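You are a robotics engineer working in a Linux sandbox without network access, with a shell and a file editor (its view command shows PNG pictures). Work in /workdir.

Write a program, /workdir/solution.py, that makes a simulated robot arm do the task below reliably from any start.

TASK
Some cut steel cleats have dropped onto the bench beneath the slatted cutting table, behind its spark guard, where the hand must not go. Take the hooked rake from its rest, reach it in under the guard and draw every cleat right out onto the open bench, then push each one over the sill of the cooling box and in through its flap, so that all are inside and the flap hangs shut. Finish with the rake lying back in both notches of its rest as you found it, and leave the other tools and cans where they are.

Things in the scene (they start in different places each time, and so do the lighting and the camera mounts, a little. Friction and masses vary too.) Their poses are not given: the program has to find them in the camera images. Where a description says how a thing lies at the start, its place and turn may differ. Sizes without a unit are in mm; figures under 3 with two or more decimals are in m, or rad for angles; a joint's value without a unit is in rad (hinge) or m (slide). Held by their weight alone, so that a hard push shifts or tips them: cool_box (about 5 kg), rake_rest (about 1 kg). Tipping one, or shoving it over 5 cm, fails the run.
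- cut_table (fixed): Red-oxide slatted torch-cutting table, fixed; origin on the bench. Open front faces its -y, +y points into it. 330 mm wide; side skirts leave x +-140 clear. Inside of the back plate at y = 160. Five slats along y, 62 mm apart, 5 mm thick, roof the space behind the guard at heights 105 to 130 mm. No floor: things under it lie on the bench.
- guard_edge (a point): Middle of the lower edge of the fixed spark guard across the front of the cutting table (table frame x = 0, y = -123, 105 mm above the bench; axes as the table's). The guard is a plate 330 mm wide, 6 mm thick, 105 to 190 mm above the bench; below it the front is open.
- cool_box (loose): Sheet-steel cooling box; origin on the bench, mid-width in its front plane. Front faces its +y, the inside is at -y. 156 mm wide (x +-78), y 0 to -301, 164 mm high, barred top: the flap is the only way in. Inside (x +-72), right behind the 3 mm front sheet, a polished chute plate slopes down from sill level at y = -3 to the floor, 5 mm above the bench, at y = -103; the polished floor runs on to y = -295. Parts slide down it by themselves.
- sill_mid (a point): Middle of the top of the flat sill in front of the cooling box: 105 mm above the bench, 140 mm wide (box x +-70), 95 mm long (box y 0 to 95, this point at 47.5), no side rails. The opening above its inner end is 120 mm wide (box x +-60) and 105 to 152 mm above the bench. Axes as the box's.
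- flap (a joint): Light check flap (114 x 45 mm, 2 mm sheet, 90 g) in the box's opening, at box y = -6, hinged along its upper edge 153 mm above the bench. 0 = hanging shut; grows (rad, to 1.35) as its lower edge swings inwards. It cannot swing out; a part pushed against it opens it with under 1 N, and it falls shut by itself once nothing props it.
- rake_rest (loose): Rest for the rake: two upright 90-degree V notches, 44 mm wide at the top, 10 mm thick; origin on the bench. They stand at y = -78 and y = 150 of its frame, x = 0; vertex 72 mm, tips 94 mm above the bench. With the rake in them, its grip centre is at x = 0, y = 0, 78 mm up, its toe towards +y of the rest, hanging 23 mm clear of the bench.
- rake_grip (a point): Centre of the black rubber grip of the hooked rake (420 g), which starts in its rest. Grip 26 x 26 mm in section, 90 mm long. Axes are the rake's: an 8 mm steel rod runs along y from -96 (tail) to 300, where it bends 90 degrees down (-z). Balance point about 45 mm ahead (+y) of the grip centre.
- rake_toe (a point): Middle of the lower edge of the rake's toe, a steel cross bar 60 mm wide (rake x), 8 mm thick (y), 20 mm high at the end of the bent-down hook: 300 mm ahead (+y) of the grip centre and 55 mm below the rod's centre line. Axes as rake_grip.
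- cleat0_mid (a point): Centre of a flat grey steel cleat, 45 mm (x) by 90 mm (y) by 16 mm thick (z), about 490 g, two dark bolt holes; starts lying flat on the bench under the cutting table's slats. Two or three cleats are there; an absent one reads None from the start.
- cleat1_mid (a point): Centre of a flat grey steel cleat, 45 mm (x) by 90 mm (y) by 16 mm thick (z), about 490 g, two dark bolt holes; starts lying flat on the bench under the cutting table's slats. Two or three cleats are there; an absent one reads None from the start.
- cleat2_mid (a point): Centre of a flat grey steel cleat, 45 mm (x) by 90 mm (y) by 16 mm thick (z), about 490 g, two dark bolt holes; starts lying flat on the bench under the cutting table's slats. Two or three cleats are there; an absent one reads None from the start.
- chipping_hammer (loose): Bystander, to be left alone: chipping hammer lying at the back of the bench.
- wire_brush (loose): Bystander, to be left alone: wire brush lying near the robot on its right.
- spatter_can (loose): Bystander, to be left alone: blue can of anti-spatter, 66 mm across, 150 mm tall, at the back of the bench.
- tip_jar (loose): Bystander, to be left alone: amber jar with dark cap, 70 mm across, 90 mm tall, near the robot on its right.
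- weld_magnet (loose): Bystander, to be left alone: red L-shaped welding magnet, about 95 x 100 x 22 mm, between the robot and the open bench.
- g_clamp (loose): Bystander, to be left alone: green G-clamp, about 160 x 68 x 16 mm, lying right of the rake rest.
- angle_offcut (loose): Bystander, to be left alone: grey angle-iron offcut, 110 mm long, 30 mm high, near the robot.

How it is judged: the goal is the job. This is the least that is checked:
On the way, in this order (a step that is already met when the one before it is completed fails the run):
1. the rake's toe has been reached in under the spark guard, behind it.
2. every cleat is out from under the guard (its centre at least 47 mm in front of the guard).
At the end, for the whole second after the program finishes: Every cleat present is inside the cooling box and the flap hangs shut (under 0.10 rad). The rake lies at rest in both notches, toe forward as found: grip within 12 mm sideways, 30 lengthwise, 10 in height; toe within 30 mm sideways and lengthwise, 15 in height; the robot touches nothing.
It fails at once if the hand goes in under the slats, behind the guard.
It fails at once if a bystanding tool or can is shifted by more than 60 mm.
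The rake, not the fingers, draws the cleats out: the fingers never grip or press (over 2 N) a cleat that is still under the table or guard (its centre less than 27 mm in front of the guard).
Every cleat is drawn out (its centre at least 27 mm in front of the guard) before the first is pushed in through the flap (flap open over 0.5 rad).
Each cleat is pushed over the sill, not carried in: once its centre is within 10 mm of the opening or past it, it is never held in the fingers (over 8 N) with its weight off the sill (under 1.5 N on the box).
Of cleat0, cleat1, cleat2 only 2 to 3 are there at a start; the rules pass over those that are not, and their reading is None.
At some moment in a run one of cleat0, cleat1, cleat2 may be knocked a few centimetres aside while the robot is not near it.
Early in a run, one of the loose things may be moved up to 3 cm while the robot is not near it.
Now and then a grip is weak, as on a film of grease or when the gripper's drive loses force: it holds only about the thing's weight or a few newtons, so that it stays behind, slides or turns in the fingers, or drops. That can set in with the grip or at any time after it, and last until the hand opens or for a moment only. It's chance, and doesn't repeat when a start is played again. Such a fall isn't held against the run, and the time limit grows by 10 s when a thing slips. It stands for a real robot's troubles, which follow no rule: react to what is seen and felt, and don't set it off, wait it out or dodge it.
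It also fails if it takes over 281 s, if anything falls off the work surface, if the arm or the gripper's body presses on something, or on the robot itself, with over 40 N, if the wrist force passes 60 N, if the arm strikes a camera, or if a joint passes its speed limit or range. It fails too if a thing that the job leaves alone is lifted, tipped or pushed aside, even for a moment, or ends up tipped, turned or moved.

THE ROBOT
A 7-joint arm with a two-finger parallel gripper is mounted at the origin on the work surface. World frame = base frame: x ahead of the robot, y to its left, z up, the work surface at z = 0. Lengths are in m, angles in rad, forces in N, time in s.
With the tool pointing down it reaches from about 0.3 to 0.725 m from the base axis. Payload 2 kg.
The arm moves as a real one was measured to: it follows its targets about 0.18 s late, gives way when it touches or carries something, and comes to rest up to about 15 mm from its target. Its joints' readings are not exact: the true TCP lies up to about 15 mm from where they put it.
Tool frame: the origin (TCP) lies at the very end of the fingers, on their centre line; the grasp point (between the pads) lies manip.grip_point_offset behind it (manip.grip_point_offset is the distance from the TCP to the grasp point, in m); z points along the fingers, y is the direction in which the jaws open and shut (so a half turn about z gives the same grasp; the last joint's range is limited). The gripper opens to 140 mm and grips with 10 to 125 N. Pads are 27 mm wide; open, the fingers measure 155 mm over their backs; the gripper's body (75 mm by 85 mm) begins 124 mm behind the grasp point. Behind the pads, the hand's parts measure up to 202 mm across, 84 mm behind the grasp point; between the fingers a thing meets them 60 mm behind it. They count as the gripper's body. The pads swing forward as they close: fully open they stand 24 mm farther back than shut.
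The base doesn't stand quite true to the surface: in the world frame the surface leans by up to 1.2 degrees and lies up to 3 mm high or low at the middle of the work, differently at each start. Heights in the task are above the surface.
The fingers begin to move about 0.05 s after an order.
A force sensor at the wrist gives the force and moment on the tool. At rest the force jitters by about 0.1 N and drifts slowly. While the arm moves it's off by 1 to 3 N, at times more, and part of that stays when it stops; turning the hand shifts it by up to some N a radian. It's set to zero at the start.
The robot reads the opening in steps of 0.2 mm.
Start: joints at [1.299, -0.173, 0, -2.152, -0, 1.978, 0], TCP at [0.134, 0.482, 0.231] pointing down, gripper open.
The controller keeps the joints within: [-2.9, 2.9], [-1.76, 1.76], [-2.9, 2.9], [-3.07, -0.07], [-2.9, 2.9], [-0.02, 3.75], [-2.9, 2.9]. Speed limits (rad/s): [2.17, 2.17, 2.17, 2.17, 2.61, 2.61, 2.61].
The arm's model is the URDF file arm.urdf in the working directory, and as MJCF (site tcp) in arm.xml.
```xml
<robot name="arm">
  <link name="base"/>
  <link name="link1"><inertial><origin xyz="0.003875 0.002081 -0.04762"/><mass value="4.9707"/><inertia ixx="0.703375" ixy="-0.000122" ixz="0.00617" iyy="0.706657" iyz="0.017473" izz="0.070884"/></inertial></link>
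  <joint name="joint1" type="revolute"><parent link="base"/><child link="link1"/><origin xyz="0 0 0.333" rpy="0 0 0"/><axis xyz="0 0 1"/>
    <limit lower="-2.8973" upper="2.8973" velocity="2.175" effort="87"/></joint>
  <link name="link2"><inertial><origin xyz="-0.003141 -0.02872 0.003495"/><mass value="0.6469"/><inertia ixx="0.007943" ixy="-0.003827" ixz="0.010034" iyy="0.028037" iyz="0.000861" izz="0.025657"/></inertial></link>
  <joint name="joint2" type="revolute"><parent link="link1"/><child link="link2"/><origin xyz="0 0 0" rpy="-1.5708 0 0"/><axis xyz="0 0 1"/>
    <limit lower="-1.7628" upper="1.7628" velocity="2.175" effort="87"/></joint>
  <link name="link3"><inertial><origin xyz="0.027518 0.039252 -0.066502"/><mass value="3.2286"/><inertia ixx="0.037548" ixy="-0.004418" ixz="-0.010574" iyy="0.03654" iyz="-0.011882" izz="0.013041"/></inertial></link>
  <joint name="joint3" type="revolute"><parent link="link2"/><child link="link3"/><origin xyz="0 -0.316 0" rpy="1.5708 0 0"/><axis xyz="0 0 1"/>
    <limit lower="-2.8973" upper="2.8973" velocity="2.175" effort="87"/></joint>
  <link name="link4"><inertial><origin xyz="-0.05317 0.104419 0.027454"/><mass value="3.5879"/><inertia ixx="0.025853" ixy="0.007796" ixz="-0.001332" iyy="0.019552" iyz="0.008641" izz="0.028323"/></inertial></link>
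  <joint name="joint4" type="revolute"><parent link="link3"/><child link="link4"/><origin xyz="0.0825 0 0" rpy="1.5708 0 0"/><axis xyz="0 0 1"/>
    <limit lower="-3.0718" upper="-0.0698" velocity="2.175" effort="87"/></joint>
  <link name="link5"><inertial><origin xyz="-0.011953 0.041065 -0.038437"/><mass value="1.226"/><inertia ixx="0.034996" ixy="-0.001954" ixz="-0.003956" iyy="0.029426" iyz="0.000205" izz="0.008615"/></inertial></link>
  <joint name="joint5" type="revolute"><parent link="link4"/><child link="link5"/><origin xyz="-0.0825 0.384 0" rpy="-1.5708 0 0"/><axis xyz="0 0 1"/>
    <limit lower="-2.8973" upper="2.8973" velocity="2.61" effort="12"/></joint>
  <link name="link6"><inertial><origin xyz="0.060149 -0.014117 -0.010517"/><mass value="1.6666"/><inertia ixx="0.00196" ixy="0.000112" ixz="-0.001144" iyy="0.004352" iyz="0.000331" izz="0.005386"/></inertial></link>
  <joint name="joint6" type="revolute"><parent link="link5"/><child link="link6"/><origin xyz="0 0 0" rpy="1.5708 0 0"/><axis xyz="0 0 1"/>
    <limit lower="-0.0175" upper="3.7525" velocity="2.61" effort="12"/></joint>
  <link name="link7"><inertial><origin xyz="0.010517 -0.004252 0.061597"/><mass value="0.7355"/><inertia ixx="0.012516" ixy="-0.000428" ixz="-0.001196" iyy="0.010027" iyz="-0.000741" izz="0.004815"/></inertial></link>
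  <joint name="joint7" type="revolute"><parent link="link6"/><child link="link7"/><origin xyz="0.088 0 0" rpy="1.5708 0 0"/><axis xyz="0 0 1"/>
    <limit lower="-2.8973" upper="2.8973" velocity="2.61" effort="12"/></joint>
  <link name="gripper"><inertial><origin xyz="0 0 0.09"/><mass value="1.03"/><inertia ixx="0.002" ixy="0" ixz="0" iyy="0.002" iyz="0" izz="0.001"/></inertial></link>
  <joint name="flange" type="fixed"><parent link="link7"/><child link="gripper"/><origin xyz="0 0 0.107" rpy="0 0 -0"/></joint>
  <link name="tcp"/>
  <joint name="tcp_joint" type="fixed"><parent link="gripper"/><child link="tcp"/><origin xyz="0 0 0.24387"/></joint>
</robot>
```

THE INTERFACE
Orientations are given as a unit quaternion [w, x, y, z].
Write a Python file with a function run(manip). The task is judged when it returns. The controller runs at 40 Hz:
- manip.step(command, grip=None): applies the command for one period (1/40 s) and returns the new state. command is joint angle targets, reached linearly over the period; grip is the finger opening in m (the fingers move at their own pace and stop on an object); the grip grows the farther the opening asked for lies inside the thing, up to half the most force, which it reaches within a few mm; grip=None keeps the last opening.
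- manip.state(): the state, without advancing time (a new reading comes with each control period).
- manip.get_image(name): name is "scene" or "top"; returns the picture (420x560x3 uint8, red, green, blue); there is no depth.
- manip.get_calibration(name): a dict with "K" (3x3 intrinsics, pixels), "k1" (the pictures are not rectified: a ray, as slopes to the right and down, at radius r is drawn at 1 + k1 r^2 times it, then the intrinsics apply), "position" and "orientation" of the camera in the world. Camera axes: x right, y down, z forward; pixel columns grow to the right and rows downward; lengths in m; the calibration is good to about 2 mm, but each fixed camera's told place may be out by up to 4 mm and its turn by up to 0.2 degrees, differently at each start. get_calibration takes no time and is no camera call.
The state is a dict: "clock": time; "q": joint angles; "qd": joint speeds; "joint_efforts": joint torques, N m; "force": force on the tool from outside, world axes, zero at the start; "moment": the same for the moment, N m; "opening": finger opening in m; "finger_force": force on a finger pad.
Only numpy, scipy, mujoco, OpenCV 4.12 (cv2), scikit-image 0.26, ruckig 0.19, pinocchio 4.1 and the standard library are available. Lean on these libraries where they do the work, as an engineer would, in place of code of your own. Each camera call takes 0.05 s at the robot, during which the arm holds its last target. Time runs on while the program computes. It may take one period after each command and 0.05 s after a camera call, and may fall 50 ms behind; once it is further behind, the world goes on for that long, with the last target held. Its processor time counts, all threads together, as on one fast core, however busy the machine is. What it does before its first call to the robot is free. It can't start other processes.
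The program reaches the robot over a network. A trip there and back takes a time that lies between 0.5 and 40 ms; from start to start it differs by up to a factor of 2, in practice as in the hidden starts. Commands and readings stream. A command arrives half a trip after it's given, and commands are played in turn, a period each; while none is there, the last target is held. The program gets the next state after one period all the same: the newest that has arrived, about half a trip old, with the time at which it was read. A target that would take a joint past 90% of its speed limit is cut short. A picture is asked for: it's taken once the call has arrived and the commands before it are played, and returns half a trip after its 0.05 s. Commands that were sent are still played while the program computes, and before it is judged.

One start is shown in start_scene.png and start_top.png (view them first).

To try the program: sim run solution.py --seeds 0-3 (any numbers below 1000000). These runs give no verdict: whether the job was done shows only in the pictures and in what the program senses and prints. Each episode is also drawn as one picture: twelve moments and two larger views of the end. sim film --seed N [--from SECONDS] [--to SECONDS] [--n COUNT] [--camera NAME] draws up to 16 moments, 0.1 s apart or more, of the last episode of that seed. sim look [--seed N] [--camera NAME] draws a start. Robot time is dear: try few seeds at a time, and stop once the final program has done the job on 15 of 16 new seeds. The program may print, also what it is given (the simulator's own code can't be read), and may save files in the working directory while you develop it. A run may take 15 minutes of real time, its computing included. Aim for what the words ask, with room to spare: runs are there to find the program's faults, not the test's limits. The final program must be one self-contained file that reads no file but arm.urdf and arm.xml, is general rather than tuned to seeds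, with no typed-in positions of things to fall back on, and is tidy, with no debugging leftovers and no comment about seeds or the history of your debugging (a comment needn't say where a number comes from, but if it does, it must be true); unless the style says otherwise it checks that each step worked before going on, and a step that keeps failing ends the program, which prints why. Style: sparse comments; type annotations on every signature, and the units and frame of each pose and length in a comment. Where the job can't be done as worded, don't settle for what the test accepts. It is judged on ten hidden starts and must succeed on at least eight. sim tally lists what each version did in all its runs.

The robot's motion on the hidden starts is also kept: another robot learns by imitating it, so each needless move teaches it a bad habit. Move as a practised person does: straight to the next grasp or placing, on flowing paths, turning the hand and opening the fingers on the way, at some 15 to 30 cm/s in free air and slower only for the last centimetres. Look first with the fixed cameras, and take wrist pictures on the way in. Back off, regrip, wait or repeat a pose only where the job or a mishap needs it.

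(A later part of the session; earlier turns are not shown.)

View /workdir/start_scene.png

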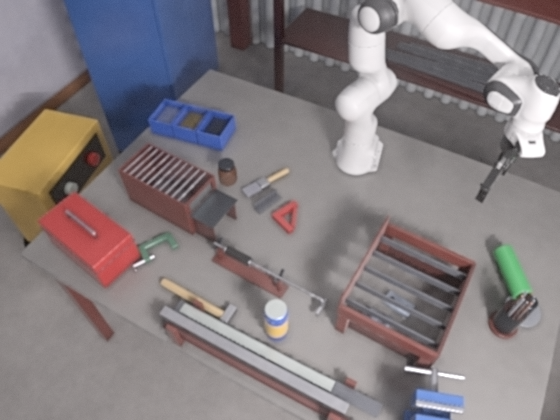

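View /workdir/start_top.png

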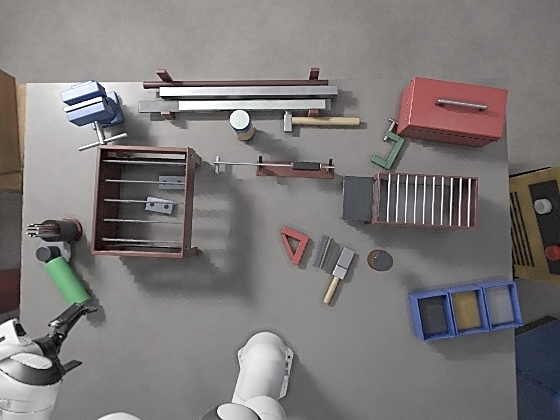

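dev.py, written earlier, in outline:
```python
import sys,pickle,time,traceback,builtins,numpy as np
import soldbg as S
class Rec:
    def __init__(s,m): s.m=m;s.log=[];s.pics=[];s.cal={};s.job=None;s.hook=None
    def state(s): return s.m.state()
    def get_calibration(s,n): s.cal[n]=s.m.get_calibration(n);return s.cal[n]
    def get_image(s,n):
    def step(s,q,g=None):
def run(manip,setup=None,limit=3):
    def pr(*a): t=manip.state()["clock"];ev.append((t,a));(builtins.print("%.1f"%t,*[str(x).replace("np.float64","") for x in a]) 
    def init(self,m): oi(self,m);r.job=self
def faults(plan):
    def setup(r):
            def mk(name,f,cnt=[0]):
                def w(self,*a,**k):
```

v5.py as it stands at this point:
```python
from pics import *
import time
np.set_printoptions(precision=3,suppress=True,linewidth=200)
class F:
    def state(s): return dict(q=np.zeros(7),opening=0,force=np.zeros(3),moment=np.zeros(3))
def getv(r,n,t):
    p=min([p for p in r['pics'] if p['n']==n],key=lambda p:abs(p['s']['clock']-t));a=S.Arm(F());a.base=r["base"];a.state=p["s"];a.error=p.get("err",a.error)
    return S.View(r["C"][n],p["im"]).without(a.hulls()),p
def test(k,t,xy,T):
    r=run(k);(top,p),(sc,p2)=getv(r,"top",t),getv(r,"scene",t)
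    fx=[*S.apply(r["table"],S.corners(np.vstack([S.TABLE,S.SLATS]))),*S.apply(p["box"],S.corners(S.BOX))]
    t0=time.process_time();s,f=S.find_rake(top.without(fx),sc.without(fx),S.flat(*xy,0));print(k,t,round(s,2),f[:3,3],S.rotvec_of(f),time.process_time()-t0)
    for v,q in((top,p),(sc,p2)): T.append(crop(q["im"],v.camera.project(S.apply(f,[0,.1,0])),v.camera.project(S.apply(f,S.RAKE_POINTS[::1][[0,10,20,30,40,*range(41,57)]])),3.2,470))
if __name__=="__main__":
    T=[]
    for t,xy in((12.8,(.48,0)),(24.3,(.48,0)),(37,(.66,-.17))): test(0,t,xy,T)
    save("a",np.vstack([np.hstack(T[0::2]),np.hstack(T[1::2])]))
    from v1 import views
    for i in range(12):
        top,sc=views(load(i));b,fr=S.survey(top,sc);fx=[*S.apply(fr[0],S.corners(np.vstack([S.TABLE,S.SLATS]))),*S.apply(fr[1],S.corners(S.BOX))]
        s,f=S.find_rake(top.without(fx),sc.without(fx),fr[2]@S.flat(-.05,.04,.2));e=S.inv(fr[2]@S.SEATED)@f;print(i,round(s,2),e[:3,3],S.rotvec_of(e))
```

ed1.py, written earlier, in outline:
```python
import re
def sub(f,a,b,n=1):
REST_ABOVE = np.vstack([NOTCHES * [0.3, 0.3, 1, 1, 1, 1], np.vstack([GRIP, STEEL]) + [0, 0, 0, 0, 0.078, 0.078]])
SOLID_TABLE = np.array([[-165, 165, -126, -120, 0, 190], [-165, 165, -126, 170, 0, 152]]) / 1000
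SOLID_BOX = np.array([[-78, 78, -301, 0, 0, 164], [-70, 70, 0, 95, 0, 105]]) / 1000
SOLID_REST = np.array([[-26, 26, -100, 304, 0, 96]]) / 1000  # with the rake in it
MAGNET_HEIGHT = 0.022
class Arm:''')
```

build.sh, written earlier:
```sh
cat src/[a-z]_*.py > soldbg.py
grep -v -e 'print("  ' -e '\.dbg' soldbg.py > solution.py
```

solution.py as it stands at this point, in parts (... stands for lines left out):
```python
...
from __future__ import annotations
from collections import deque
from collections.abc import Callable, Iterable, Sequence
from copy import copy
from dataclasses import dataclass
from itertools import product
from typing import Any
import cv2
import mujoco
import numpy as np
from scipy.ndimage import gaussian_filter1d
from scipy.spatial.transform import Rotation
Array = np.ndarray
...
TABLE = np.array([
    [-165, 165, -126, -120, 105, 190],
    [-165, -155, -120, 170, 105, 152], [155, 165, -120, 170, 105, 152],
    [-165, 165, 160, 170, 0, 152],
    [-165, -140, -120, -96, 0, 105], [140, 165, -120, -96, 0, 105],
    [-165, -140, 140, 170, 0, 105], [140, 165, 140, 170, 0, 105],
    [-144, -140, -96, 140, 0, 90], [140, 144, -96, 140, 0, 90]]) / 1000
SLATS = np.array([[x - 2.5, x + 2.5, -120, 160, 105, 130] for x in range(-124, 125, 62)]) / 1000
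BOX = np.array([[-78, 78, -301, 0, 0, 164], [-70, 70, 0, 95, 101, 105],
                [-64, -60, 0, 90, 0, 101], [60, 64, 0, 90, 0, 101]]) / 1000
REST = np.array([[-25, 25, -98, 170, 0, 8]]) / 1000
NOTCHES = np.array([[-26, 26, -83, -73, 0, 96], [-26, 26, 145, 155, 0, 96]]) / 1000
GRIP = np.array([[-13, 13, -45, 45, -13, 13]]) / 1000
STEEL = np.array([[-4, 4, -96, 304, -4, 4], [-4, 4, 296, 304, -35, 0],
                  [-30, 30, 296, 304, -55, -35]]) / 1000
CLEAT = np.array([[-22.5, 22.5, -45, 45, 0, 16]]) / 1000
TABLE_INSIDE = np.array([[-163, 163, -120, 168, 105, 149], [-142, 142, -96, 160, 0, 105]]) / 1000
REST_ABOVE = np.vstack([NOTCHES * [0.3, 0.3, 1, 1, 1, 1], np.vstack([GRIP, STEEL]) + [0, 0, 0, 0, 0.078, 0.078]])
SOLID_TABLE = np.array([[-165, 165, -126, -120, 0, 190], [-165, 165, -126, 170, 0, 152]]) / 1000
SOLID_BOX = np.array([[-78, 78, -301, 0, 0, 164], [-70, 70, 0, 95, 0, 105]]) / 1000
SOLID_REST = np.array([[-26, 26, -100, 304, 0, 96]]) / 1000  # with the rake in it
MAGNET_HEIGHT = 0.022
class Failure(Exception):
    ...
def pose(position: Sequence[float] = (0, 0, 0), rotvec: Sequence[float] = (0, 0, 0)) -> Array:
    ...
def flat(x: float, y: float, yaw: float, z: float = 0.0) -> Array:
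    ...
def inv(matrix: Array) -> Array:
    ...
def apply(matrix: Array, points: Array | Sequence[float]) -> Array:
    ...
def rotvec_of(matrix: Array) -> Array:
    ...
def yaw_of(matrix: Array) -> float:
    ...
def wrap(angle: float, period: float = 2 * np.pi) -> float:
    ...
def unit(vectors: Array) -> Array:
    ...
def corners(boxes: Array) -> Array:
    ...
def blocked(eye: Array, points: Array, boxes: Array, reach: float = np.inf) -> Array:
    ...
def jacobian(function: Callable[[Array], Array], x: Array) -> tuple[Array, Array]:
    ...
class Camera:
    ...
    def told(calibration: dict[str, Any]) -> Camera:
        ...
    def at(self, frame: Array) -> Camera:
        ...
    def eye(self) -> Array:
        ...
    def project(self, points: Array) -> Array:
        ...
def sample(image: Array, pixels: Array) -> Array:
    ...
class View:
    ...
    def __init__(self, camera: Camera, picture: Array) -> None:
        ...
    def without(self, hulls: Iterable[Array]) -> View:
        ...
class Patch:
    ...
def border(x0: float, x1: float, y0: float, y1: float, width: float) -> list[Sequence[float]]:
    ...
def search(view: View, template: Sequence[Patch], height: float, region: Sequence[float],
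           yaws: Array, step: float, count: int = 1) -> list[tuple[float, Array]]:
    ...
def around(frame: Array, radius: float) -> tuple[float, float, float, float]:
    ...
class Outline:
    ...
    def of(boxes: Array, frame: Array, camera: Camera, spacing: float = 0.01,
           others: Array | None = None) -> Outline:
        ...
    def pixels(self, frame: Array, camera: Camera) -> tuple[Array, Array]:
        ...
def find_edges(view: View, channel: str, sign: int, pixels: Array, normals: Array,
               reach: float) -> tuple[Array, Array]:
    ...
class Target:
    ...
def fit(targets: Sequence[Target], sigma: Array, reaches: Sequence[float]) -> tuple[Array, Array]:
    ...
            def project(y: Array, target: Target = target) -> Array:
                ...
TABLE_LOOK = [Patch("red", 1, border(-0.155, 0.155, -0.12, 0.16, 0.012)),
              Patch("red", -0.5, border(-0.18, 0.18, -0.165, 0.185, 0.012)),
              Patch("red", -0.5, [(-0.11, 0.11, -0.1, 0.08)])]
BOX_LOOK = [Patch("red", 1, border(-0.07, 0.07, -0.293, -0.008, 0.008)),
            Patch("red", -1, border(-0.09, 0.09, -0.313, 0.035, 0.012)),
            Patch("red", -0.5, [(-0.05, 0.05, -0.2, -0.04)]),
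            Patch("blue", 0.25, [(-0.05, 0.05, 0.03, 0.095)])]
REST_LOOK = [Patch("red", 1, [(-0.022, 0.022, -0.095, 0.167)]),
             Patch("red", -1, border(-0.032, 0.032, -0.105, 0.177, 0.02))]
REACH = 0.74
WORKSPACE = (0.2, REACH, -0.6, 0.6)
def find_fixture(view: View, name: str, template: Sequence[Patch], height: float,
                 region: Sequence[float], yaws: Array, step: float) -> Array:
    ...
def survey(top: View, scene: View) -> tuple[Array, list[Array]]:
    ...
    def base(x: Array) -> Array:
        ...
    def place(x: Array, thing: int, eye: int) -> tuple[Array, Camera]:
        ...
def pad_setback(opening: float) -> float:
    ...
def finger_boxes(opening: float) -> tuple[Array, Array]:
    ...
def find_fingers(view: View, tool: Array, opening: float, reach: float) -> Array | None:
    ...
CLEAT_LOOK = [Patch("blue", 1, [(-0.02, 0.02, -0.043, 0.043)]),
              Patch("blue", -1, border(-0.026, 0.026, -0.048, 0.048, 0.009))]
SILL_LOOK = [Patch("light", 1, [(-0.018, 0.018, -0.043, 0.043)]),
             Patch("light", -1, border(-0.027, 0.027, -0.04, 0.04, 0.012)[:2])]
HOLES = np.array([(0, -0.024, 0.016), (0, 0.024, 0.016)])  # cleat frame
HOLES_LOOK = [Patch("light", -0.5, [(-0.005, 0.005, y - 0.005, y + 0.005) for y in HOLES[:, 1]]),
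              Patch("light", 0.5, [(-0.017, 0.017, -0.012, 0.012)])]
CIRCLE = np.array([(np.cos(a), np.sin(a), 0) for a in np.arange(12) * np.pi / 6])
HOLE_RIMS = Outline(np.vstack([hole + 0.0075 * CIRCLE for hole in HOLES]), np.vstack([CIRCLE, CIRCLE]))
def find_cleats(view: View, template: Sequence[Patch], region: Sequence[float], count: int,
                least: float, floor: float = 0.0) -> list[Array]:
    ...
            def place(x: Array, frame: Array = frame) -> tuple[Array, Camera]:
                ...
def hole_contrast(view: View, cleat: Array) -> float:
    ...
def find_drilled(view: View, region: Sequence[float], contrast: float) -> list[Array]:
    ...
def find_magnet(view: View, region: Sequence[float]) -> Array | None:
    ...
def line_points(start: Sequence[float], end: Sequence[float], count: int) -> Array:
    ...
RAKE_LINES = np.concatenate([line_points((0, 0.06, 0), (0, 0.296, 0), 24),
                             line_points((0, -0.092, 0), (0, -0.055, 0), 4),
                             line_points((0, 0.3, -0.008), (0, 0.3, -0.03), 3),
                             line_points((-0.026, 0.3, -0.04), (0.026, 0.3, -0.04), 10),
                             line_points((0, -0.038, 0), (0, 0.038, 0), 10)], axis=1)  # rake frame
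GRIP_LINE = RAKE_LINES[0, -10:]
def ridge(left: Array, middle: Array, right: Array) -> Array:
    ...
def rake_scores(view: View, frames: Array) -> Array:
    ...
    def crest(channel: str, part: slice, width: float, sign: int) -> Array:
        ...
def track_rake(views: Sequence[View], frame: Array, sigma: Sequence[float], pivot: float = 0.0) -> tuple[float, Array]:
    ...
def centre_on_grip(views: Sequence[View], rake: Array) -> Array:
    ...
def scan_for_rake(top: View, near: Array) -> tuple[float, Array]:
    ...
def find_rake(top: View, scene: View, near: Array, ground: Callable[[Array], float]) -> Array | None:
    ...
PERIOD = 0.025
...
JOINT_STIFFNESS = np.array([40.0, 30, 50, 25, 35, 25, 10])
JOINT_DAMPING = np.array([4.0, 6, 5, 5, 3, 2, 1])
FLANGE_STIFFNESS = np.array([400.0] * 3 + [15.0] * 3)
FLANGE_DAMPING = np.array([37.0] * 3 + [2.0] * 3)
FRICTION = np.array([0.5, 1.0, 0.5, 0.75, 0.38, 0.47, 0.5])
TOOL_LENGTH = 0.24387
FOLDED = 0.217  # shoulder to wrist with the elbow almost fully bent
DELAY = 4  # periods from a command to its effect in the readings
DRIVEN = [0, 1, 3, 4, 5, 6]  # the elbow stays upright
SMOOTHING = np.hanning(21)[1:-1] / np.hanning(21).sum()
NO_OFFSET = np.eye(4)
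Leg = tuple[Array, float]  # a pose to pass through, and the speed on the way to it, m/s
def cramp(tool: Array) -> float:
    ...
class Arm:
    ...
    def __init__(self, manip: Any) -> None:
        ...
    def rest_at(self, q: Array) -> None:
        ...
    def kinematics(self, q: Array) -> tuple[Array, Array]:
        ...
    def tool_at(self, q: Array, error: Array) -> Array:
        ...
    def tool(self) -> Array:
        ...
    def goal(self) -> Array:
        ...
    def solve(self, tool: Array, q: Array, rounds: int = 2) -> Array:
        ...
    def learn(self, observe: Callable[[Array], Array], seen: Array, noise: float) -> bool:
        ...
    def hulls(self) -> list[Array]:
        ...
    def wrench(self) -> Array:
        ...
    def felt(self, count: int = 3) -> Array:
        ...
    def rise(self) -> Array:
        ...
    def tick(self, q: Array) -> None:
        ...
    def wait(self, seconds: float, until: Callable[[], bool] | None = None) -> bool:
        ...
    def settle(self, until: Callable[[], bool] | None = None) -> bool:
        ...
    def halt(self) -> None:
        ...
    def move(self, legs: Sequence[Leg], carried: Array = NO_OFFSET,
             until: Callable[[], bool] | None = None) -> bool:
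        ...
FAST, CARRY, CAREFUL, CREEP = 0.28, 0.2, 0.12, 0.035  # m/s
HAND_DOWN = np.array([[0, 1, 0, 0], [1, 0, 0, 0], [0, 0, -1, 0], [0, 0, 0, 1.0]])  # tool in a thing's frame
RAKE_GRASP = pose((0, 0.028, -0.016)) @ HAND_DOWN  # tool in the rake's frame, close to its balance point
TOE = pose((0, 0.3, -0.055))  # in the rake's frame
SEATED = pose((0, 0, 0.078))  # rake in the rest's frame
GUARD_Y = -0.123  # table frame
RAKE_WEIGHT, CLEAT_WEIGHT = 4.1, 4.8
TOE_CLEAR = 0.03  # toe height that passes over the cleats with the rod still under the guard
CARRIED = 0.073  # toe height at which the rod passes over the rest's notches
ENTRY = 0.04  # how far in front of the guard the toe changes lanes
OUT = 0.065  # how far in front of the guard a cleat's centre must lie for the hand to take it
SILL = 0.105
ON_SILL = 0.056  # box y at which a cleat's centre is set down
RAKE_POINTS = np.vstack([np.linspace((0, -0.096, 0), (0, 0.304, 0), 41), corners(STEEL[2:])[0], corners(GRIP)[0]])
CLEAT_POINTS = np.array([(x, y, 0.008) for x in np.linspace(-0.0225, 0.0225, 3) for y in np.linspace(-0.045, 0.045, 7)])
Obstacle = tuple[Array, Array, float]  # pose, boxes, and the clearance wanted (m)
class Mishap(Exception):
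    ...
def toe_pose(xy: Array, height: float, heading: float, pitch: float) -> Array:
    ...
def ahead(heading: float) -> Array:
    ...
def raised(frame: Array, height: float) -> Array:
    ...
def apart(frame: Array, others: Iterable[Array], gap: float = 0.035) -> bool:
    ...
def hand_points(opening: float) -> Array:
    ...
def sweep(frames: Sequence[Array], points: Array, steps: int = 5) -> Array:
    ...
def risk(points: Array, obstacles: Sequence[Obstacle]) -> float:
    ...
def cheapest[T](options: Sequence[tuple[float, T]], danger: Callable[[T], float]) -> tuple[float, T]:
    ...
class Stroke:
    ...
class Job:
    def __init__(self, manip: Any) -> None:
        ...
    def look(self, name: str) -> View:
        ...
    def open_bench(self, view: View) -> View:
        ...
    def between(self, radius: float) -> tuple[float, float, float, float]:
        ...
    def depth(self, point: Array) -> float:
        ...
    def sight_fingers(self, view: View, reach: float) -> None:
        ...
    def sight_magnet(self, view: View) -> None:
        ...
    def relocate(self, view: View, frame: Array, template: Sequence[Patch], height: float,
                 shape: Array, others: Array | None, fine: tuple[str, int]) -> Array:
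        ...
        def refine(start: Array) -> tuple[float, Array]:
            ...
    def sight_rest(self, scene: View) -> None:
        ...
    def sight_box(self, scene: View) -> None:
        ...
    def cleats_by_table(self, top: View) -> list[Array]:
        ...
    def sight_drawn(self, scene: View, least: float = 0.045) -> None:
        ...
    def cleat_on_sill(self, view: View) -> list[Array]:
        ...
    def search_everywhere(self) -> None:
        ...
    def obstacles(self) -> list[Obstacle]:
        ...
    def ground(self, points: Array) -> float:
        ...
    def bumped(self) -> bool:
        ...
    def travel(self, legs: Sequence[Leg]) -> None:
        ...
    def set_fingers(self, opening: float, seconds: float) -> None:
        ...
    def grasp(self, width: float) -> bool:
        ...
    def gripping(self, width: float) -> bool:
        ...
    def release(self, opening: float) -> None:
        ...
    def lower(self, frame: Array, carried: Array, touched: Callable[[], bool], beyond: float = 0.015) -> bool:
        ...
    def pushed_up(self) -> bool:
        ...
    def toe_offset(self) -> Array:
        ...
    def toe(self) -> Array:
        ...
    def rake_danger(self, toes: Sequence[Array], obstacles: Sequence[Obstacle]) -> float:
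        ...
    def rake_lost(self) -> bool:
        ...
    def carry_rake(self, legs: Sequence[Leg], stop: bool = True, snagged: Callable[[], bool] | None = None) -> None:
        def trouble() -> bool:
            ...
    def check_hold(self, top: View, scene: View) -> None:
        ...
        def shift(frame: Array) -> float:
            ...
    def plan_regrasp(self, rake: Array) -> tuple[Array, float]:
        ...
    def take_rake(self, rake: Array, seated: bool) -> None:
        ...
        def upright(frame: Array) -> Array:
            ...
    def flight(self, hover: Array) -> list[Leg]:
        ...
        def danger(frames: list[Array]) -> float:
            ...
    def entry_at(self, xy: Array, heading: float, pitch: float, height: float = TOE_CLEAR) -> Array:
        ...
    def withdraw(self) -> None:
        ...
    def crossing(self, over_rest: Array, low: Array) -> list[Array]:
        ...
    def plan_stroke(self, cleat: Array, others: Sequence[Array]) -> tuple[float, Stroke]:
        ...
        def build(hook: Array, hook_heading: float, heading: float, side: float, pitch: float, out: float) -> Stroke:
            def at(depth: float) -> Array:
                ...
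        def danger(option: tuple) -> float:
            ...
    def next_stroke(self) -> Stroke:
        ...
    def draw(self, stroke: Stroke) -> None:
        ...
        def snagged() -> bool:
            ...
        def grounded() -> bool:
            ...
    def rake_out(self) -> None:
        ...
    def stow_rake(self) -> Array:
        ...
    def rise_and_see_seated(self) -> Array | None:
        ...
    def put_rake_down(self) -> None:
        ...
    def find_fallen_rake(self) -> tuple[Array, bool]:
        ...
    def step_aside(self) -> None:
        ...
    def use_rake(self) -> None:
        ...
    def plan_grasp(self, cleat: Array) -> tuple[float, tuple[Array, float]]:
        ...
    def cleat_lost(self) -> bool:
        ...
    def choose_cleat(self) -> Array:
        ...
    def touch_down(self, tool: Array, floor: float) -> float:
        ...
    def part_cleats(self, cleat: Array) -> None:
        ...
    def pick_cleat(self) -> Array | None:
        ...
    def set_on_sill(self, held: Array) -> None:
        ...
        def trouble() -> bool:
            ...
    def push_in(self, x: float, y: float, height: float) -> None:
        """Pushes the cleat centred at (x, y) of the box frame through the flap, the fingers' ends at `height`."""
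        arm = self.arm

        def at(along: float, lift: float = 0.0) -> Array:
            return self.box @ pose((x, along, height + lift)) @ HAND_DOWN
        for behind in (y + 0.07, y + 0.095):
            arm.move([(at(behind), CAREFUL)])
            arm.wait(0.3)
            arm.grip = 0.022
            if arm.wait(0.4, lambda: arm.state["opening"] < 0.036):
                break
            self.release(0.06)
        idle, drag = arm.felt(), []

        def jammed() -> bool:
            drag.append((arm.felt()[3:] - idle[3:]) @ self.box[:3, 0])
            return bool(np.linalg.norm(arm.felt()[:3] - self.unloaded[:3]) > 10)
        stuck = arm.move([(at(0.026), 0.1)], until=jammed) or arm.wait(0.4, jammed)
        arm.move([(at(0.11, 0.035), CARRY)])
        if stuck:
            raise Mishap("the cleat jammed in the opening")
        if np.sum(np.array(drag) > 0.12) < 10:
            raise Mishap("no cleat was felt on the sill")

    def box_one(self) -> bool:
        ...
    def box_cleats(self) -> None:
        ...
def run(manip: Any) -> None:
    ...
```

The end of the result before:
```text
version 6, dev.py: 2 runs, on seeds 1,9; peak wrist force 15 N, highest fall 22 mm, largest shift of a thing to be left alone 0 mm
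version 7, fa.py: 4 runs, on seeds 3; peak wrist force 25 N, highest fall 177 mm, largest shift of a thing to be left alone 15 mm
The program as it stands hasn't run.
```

```bash
cd /workdir && cat > go.sh <<'E'
p=${P:-nf.py}
for s in "$@"; do (cat $p; echo "# $(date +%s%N)") > cur.py; sim run cur.py --seeds $s | grep -v -e '^1 run' -e '^  printed' | cut -c1-170; sim tally | grep cur.py | tail -1 | cut -d';' -f2; for f in data/r_*.pkl; do [ -f $f ] && mv $f data/run$s.pkl; done; done
E
printf 'import sys\nsys.path.insert(0,"/workdir")\nimport dev\ndef run(manip): dev.run(manip,None,6)\n' > nf.py
sh go.sh 20 21 22 23
```

```text
seed 20: ran (46.72 s, 1.32 s of it while the program computed)
  peaks (forces smoothed over 0.04 s; joint_speed as a share of its limit): {'wrist_N': 11.9, 'joint_speed': 0.43}
    5.7   grasp [  0.3  26.9 -17.4]
    6.1   stroke 0.01 [0.0, 0.0, 0.0] -0.04
    7.6   hold 0.55 [-0.   0.9  1. ]
    7.7   stroke 0.01 [0.0, 0.0, 0.0] -0.04
    10.2   toe touch 0.3
    13.4   hold 0.48 [-0.2  0.9 -0.9]
    13.4   stroke 0.09 [-0.1, -0.1, -0.1] -0.04
    16.5   toe touch 0.7
    19.7   hold 0.5 [-1.7  0.3 -2.8]
    22.1   stow [ 0.6 -0.4  0.9]
    23.4   seated 0.64 [-0.9 -2.9 -0. ]
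    25.3   pick 0.0 [0.3 0.6] 0.07
    26.7   touch 1.3
    30.6   sill [ 0.7 -2.2 -0.5]
    33.3   drag [-0.01 -0.04 -0.04 -0.06  0.01  0.07  0.04 -0.01  0.58  0.23  0.3   0.36  0.37  0.36  0.38  0.32  0.29  0.03 -0.14]
    36.0   pick 0.0 [0.3 0.4] 0.07
    37.4   touch -0.1
    41.3   sill [ 0.6 -1.8 -0.8]
    44.1   drag [-0.01 -0.03 -0.03 -0.04  0.01  0.06  0.04 -0.    0.13  0.4   0.49  0.47  0.49  0.5   0.48  0.43  0.41  0.13 -0.12]
    45.1   on sill [0.115] []
    45.1 done
seed 20 drawn, picture: /workdir/pics/film_29_20.png
 peak wrist force 12 N, highest fall 19 mm, largest shift of a thing to be left alone 0 mm
seed 21: ran (45.95 s, 1.25 s of it while the program computed)
  peaks (forces smoothed over 0.04 s; joint_speed as a share of its limit): {'wrist_N': 16.89, 'joint_speed': 0.54}
    5.5   grasp [  0.3  27.5 -16.9]
    5.9   stroke 0.01 [0.0, 0.0, 0.0] -0.04
    8.5   hold 0.52 [ 1.  -4.1  3.3]
    8.6   stroke 0.01 [0.0, 0.0, 0.0] -0.04
    11.0   toe touch 1.1
    14.2   hold 0.49 [ 0.5  0.6 -4.7]
    14.3   stroke 0.22 [-0.05, -0.05, -0.05] -0.04
    16.9   toe touch 1.9
    19.8   hold 0.49 [ 1.9 -1.5  7.7]
    23.2   stow [-0.   1.2 -0. ]
    24.5   seated 0.6 [-0.7  0.1  0.4]
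    26.4   pick 0.0 [ 0.2 -0.5] 0.07
    27.7   touch 2.3
    31.1   sill [ 1.7 -1.2  0.9]
    33.9   drag [-0.02 -0.02 -0.03 -0.03  0.04  0.06  0.03  0.64  0.46  0.43  0.49  0.51  0.53  0.54  0.5   0.5   0.46  0.41 -0.11]
    36.0   pick 0.0 [ 0.1 -0.1] 0.07
    37.3   touch -0.3
    40.6   sill [ 1.8 -1.   1.3]
    43.3   drag [-0.01 -0.04 -0.04 -0.03  0.02  0.05  0.02  0.07  0.37  0.43  0.51  0.51  0.53  0.54  0.49  0.5   0.47  0.41 -0.09]
    44.4   on sill [0.109] []
    44.4 done
seed 21 drawn, picture: /workdir/pics/film_30_21.png
 peak wrist force 17 N, highest fall 18 mm, largest shift of a thing to be left alone 0 mm
seed 22: ran (60.34 s, 1.57 s of it while the program computed)
  peaks (forces smoothed over 0.04 s; joint_speed as a share of its limit): {'wrist_N': 14.41, 'joint_speed': 0.56}
    5.7   grasp [  0.6  27.  -17.9]
    6.2   stroke 0.01 [0.0, 0.0, 0.0] -0.04
    7.8   hold 0.49 [-1.3  0.7 -2.6]
    8.0   stroke 0.01 [0.0, 0.0, 0.0] -0.04
    10.2   toe touch 3.0
    13.2   hold 0.45 [-0.7 -0.3 -4.6]
    13.3   stroke 0.12 [-0.05, -0.05, -0.05] -0.04
    16.0   toe touch 3.1
    18.9   hold 0.47 [0.3 1.  1.2]
    19.0   stroke 0.46 [-0.05, -0.05, -0.05] -0.04
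    21.5   toe touch 3.9
    24.5   hold 0.52 [1.7 1.2 0.2]
    27.3   stow [ 0.9 -0.7  3.9]
    28.6   seated 0.57 [-1.1  0.4  0.4]
    30.6   pick 0.0 [ 0.3 -0.1] 0.07
    31.9   touch 2.0
    35.4   sill [ 1.1 -1.6 -1.1]
    38.1   drag [-0.01 -0.03 -0.03 -0.03  0.03  0.07  0.04  0.44  0.36  0.35  0.38  0.45  0.47  0.47  0.47  0.42  0.39  0.36 -0.08]
    40.4   pick 0.0 [0.2 0. ] 0.07
    41.8   touch 0.2
    45.2   sill [ 0.3 -2.7 -0.9]
    47.9   drag [-0.01 -0.04 -0.02 -0.04  0.03  0.06  0.05  0.    0.39  0.31  0.35  0.42  0.44  0.43  0.42  0.37  0.36  0.17 -0.11]
    50.1   pick 0.0 [ 0.1 -0.5] 0.07
    51.5   touch -0.4
    55.0   sill [ 0.7 -1.6 -0.8]
    57.7   drag [-0.01 -0.02 -0.02 -0.04  0.03  0.08  0.04  0.02  0.31  0.39  0.5   0.5   0.51  0.51  0.48  0.44  0.45  0.25 -0.08]
    58.8   on sill [0.125] []
    58.8 done
seed 22 drawn, picture: /workdir/pics/film_31_22.png
 peak wrist force 14 N, highest fall 21 mm, largest shift of a thing to be left alone 0 mm
seed 23: ran (44.46 s, 1.35 s of it while the program computed)
  peaks (forces smoothed over 0.04 s; joint_speed as a share of its limit): {'wrist_N': 8.99, 'joint_speed': 0.42}
    5.8   grasp [  0.4  26.1 -17.8]
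    6.2   stroke 0.01 [0.0, 0.0, 0.0] -0.04
    7.6   hold 0.48 [-0.4  1.1 -0.3]
    7.8   stroke 0.01 [0.0, 0.0, 0.0] -0.04
    9.9   toe touch -0.1
    12.8   hold 0.42 [ 0.4 -1.2 -0.3]
    12.9   stroke 0.05 [-0.05, -0.05, -0.05] -0.04
    15.8   toe touch 0.5
    19.1   hold 0.45 [-1.5 -5.7 -7.8]
    21.3   stow [-0.6 -0.7  0.1]
    22.6   seated 0.56 [-0.7 -2.6  0.9]
    24.4   pick 0.0 [ 0.3 -0.4] 0.07
    25.8   touch 1.0
    29.2   sill [ 0.8 -2.4  0.5]
    32.0   drag [-0.01 -0.04 -0.03 -0.04  0.02  0.04  0.04  0.   -0.03  0.34  0.35  0.39  0.42  0.4   0.35  0.34  0.27 -0.08 -0.13]
    34.3   pick 0.0 [ 0.1 -0.5] 0.07
    35.7   touch -0.2
    39.1   sill [ 0.  -2.1  0.9]
    41.9   drag [-0.02 -0.04 -0.05 -0.04  0.02  0.04  0.02  0.    0.36  0.28  0.28  0.34  0.36  0.36  0.33  0.28  0.29 -0.11 -0.13]
    42.9   on sill [0.137] []
    42.9 done
seed 23 drawn, picture: /workdir/pics/film_32_23.png
 peak wrist force 9 N, highest fall 20 mm, largest shift of a thing to be left alone 0 mm
```

```bash
cd /workdir && cat > ends.py <<'E'
from v5 import *
import sys
rows=[]
for k in sys.argv[1:]:
    r=run(k);T=[]
    top,p=getv(r,"top",999);sc,q=getv(r,"scene",999);sc0,q0=getv(r,"scene",0);z=np.zeros((0,2))
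    T.append(crop(p["im"],top.camera.project(S.apply(p["box"],[0,-.12,.05])),z,2.8,380))
    T.append(crop(q["im"],sc.camera.project(S.apply(p["box"],[0,0,.11])),z,6,380))
    T.append(crop(q0["im"],sc.camera.project(S.apply(p["box"],[0,0,.11])),z,6,380))
    T.append(crop(p["im"],top.camera.project(S.apply(p["rest"],[0,.1,.05])),z,2.4,380))
    rows.append(np.hstack(T))
save("a",np.vstack(rows))
E
python ends.py 20 21 22 23
```

View /workdir/pics/a.png

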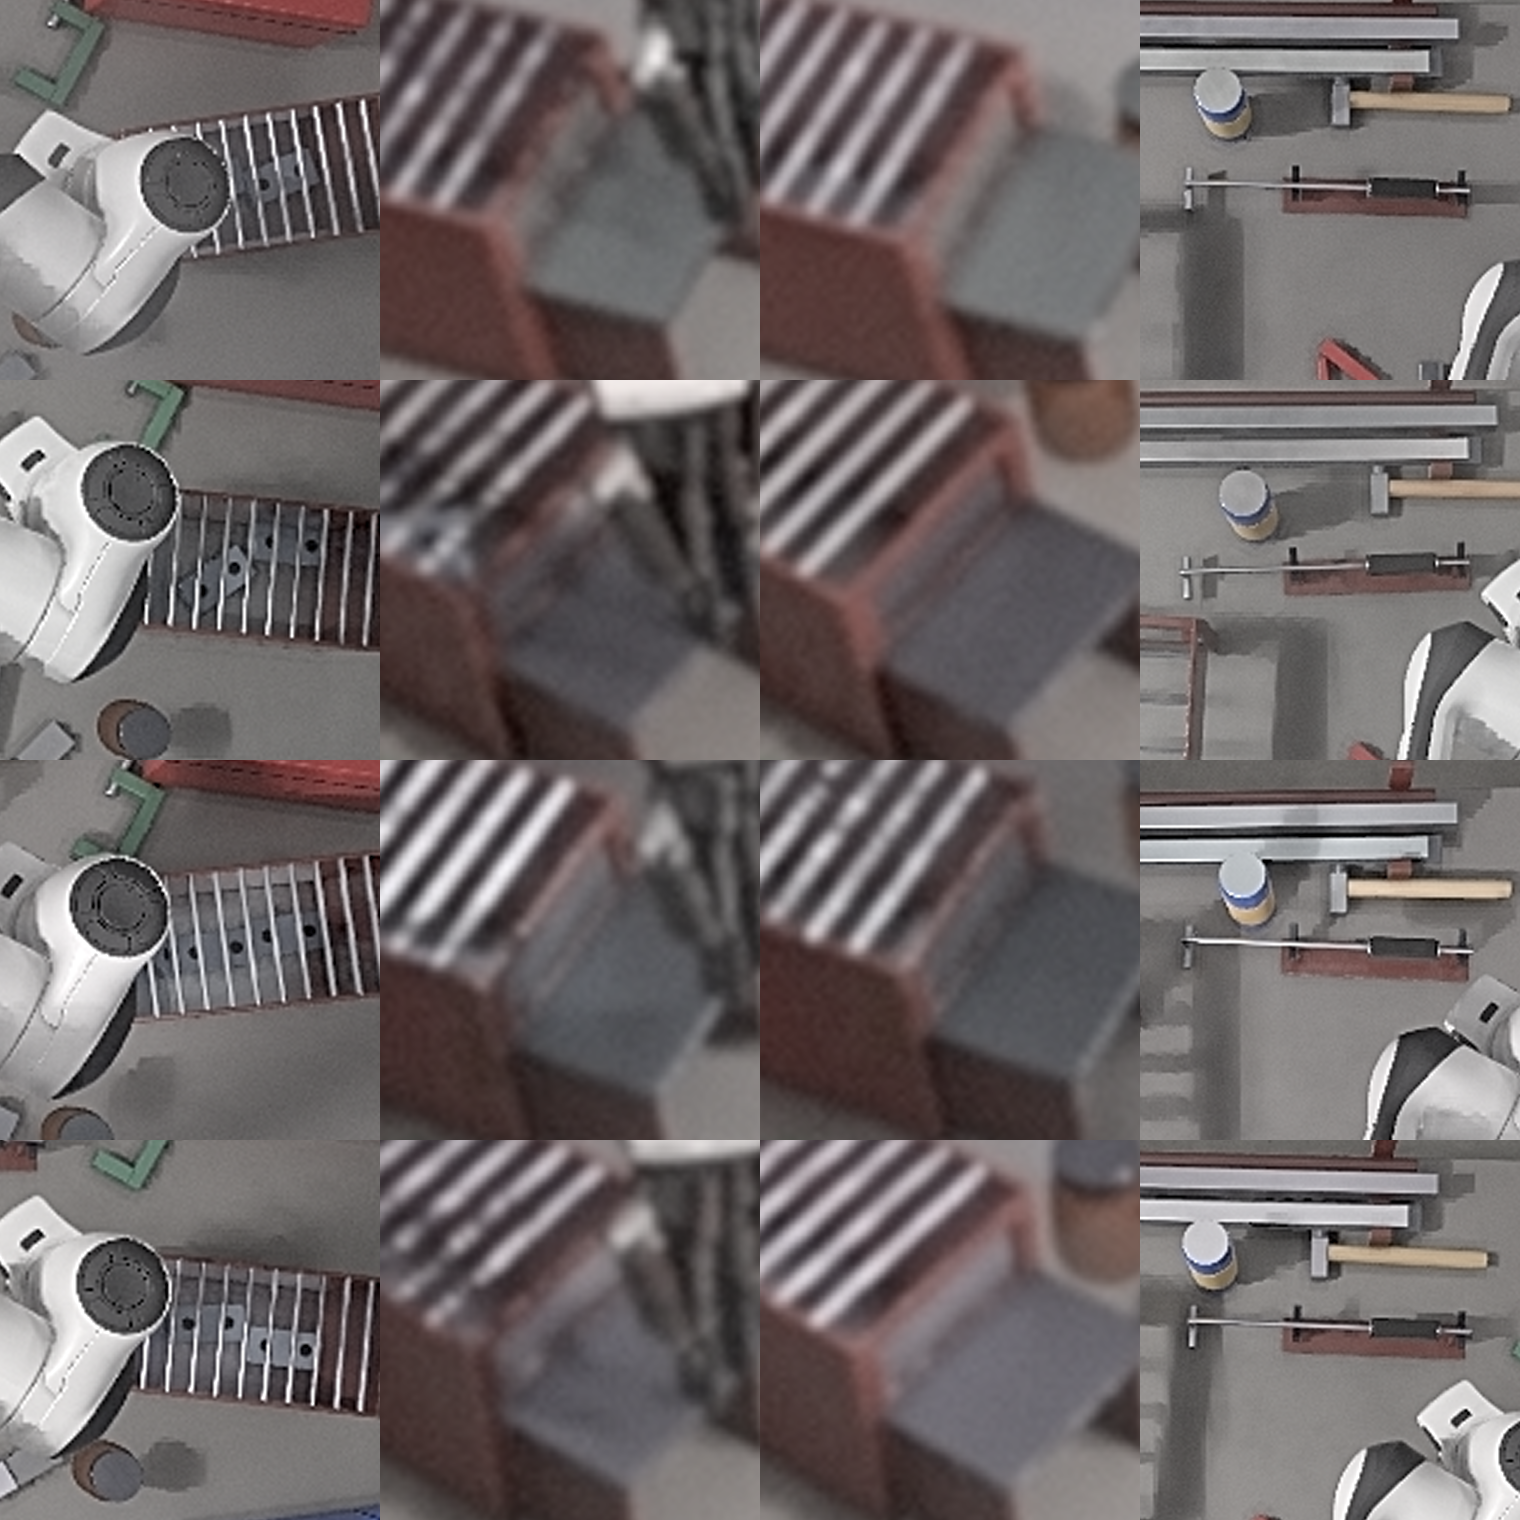

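```bash
cd /workdir && cat > ed5.py <<'E'
from ed1 import *
sub(D,'''        idle, drag = arm.felt(), []

        def jammed() -> bool:
            drag.append((arm.felt()[3:] - idle[3:]) @ self.box[:3, 0])
            return bool(np.linalg.norm(arm.felt()[:3] - self.unloaded[:3]) > 10)
        stuck = arm.move([(at(0.026), 0.1)], until=jammed) or arm.wait(0.4, jammed)
        print("  drag", np.array(drag)[::3].round(2))
        arm.move([(at(0.11, 0.035), CARRY)])
        if stuck:
            raise Mishap("the cleat jammed in the opening")
        if np.sum(np.array(drag) > 0.12) < 10:
''','''        idle, dragging = arm.felt(), []

        def resisted() -> bool:
            return bool((arm.felt()[3:] - idle[3:]) @ self.box[:3, 0] > 0.12)

        def jammed() -> bool:
            dragging.append(resisted())
            return bool(np.linalg.norm(arm.felt()[:3] - self.unloaded[:3]) > 10)
        stuck = arm.move([(at(0.026), 0.1)], until=jammed) or arm.wait(0.35, jammed)
        slid_away = not stuck and arm.wait(0.6, lambda: not resisted())
        print("  drag", sum(dragging), slid_away)
        arm.move([(at(0.11, 0.035), CARRY)])
        if not slid_away:
            raise Mishap("the cleat jammed in the opening")
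        if sum(dragging) < 10:
''')
E
python ed5.py; sh build.sh
mk(){ printf 'import sys\nsys.path.insert(0,"/workdir")\nimport dev\ndef run(manip): dev.run(manip,dev.faults(%s),8)\n' "$2" > $1; }
mk fb.py '[("carry_rake",1,0.0,"drop",99),("draw",1,3.2,"weak",99),("stow_rake",1,1.3,"drop",0.5),("set_on_sill",1,0.0,"weak",99),("set_on_sill",3,1.9,"drop",0.5)]'
P=fb.py sh go.sh 24
```

```text
seed 24: ran (63.99 s, 3.0 s of it while the program computed)
  peaks (forces smoothed over 0.04 s; joint_speed as a share of its limit): {'wrist_N': 6.35, 'joint_speed': 0.42}
    5.6   grasp [  0.5  26.  -18. ]
    5.6 INJECT drop
    6.0 the rake stayed behind; taking it up again
    7.5   seated 0.73 [ 0.9 -0.9  0.4]
    10.1   grasp [  0.3  26.7 -16.5]
    10.5   stroke 0.05 [-0.05, -0.05, -0.05] -0.04
    11.7   hold 0.45 [-0.8  1.2 -0.9]
    11.9   stroke 0.05 [-0.05, -0.05, -0.05] -0.04
    14.4   toe touch -0.8
    15.1 INJECT weak
    17.7   hold 0.44 [ -4.  -10.4 -12.1]
    17.8   stroke 0.19 [-0.15, -0.15, -0.15] -0.04
    19.5 the rake caught on something; taking it up again
    24.3   scan 3.29
    24.6   fallen [0.474 0.022 0.017] [ 0.102 -0.014 -0.125]
    28.9   grasp [  0.2  27.3 -10.7]
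    30.4   stroke 0.19 [-0.15, -0.15, -0.15] -0.04
    31.2   hold 0.49 [-1.3  0.5  1.8]
    31.4   stroke 0.56 [-0.25, -0.25, -0.25] -0.04
    34.1   toe touch -8.4
    37.0   hold 0.49 [-4.  -0.8 -4.5]
    37.2   stroke 0.75 [-0.15, -0.15, -0.15] -0.04
    40.1   toe touch -8.7
    43.1   hold 0.46 [-3.  -2.7  5.3]
    44.6 INJECT drop
    44.7   stow [-46.6   3.8  41.3]
    46.1   seated 0.62 [-5.2 18.4  0.2]
    50.8 no firm grip on the rake; taking it up again
    52.0   seated 0.45 [ 1.  18.2 -0.3]
    56.6 no firm grip on the rake; taking it up again
    57.8   seated 0.46 [ 0.9 18.   0. ]
    62.4 no firm grip on the rake; taking it up again
    62.4 stopped: the rake cannot be kept in hand
seed 24 drawn, picture: /workdir/pics/film_33_24.png
 peak wrist force 6 N, highest fall 76 mm, largest shift of a thing to be left alone 0 mm
```

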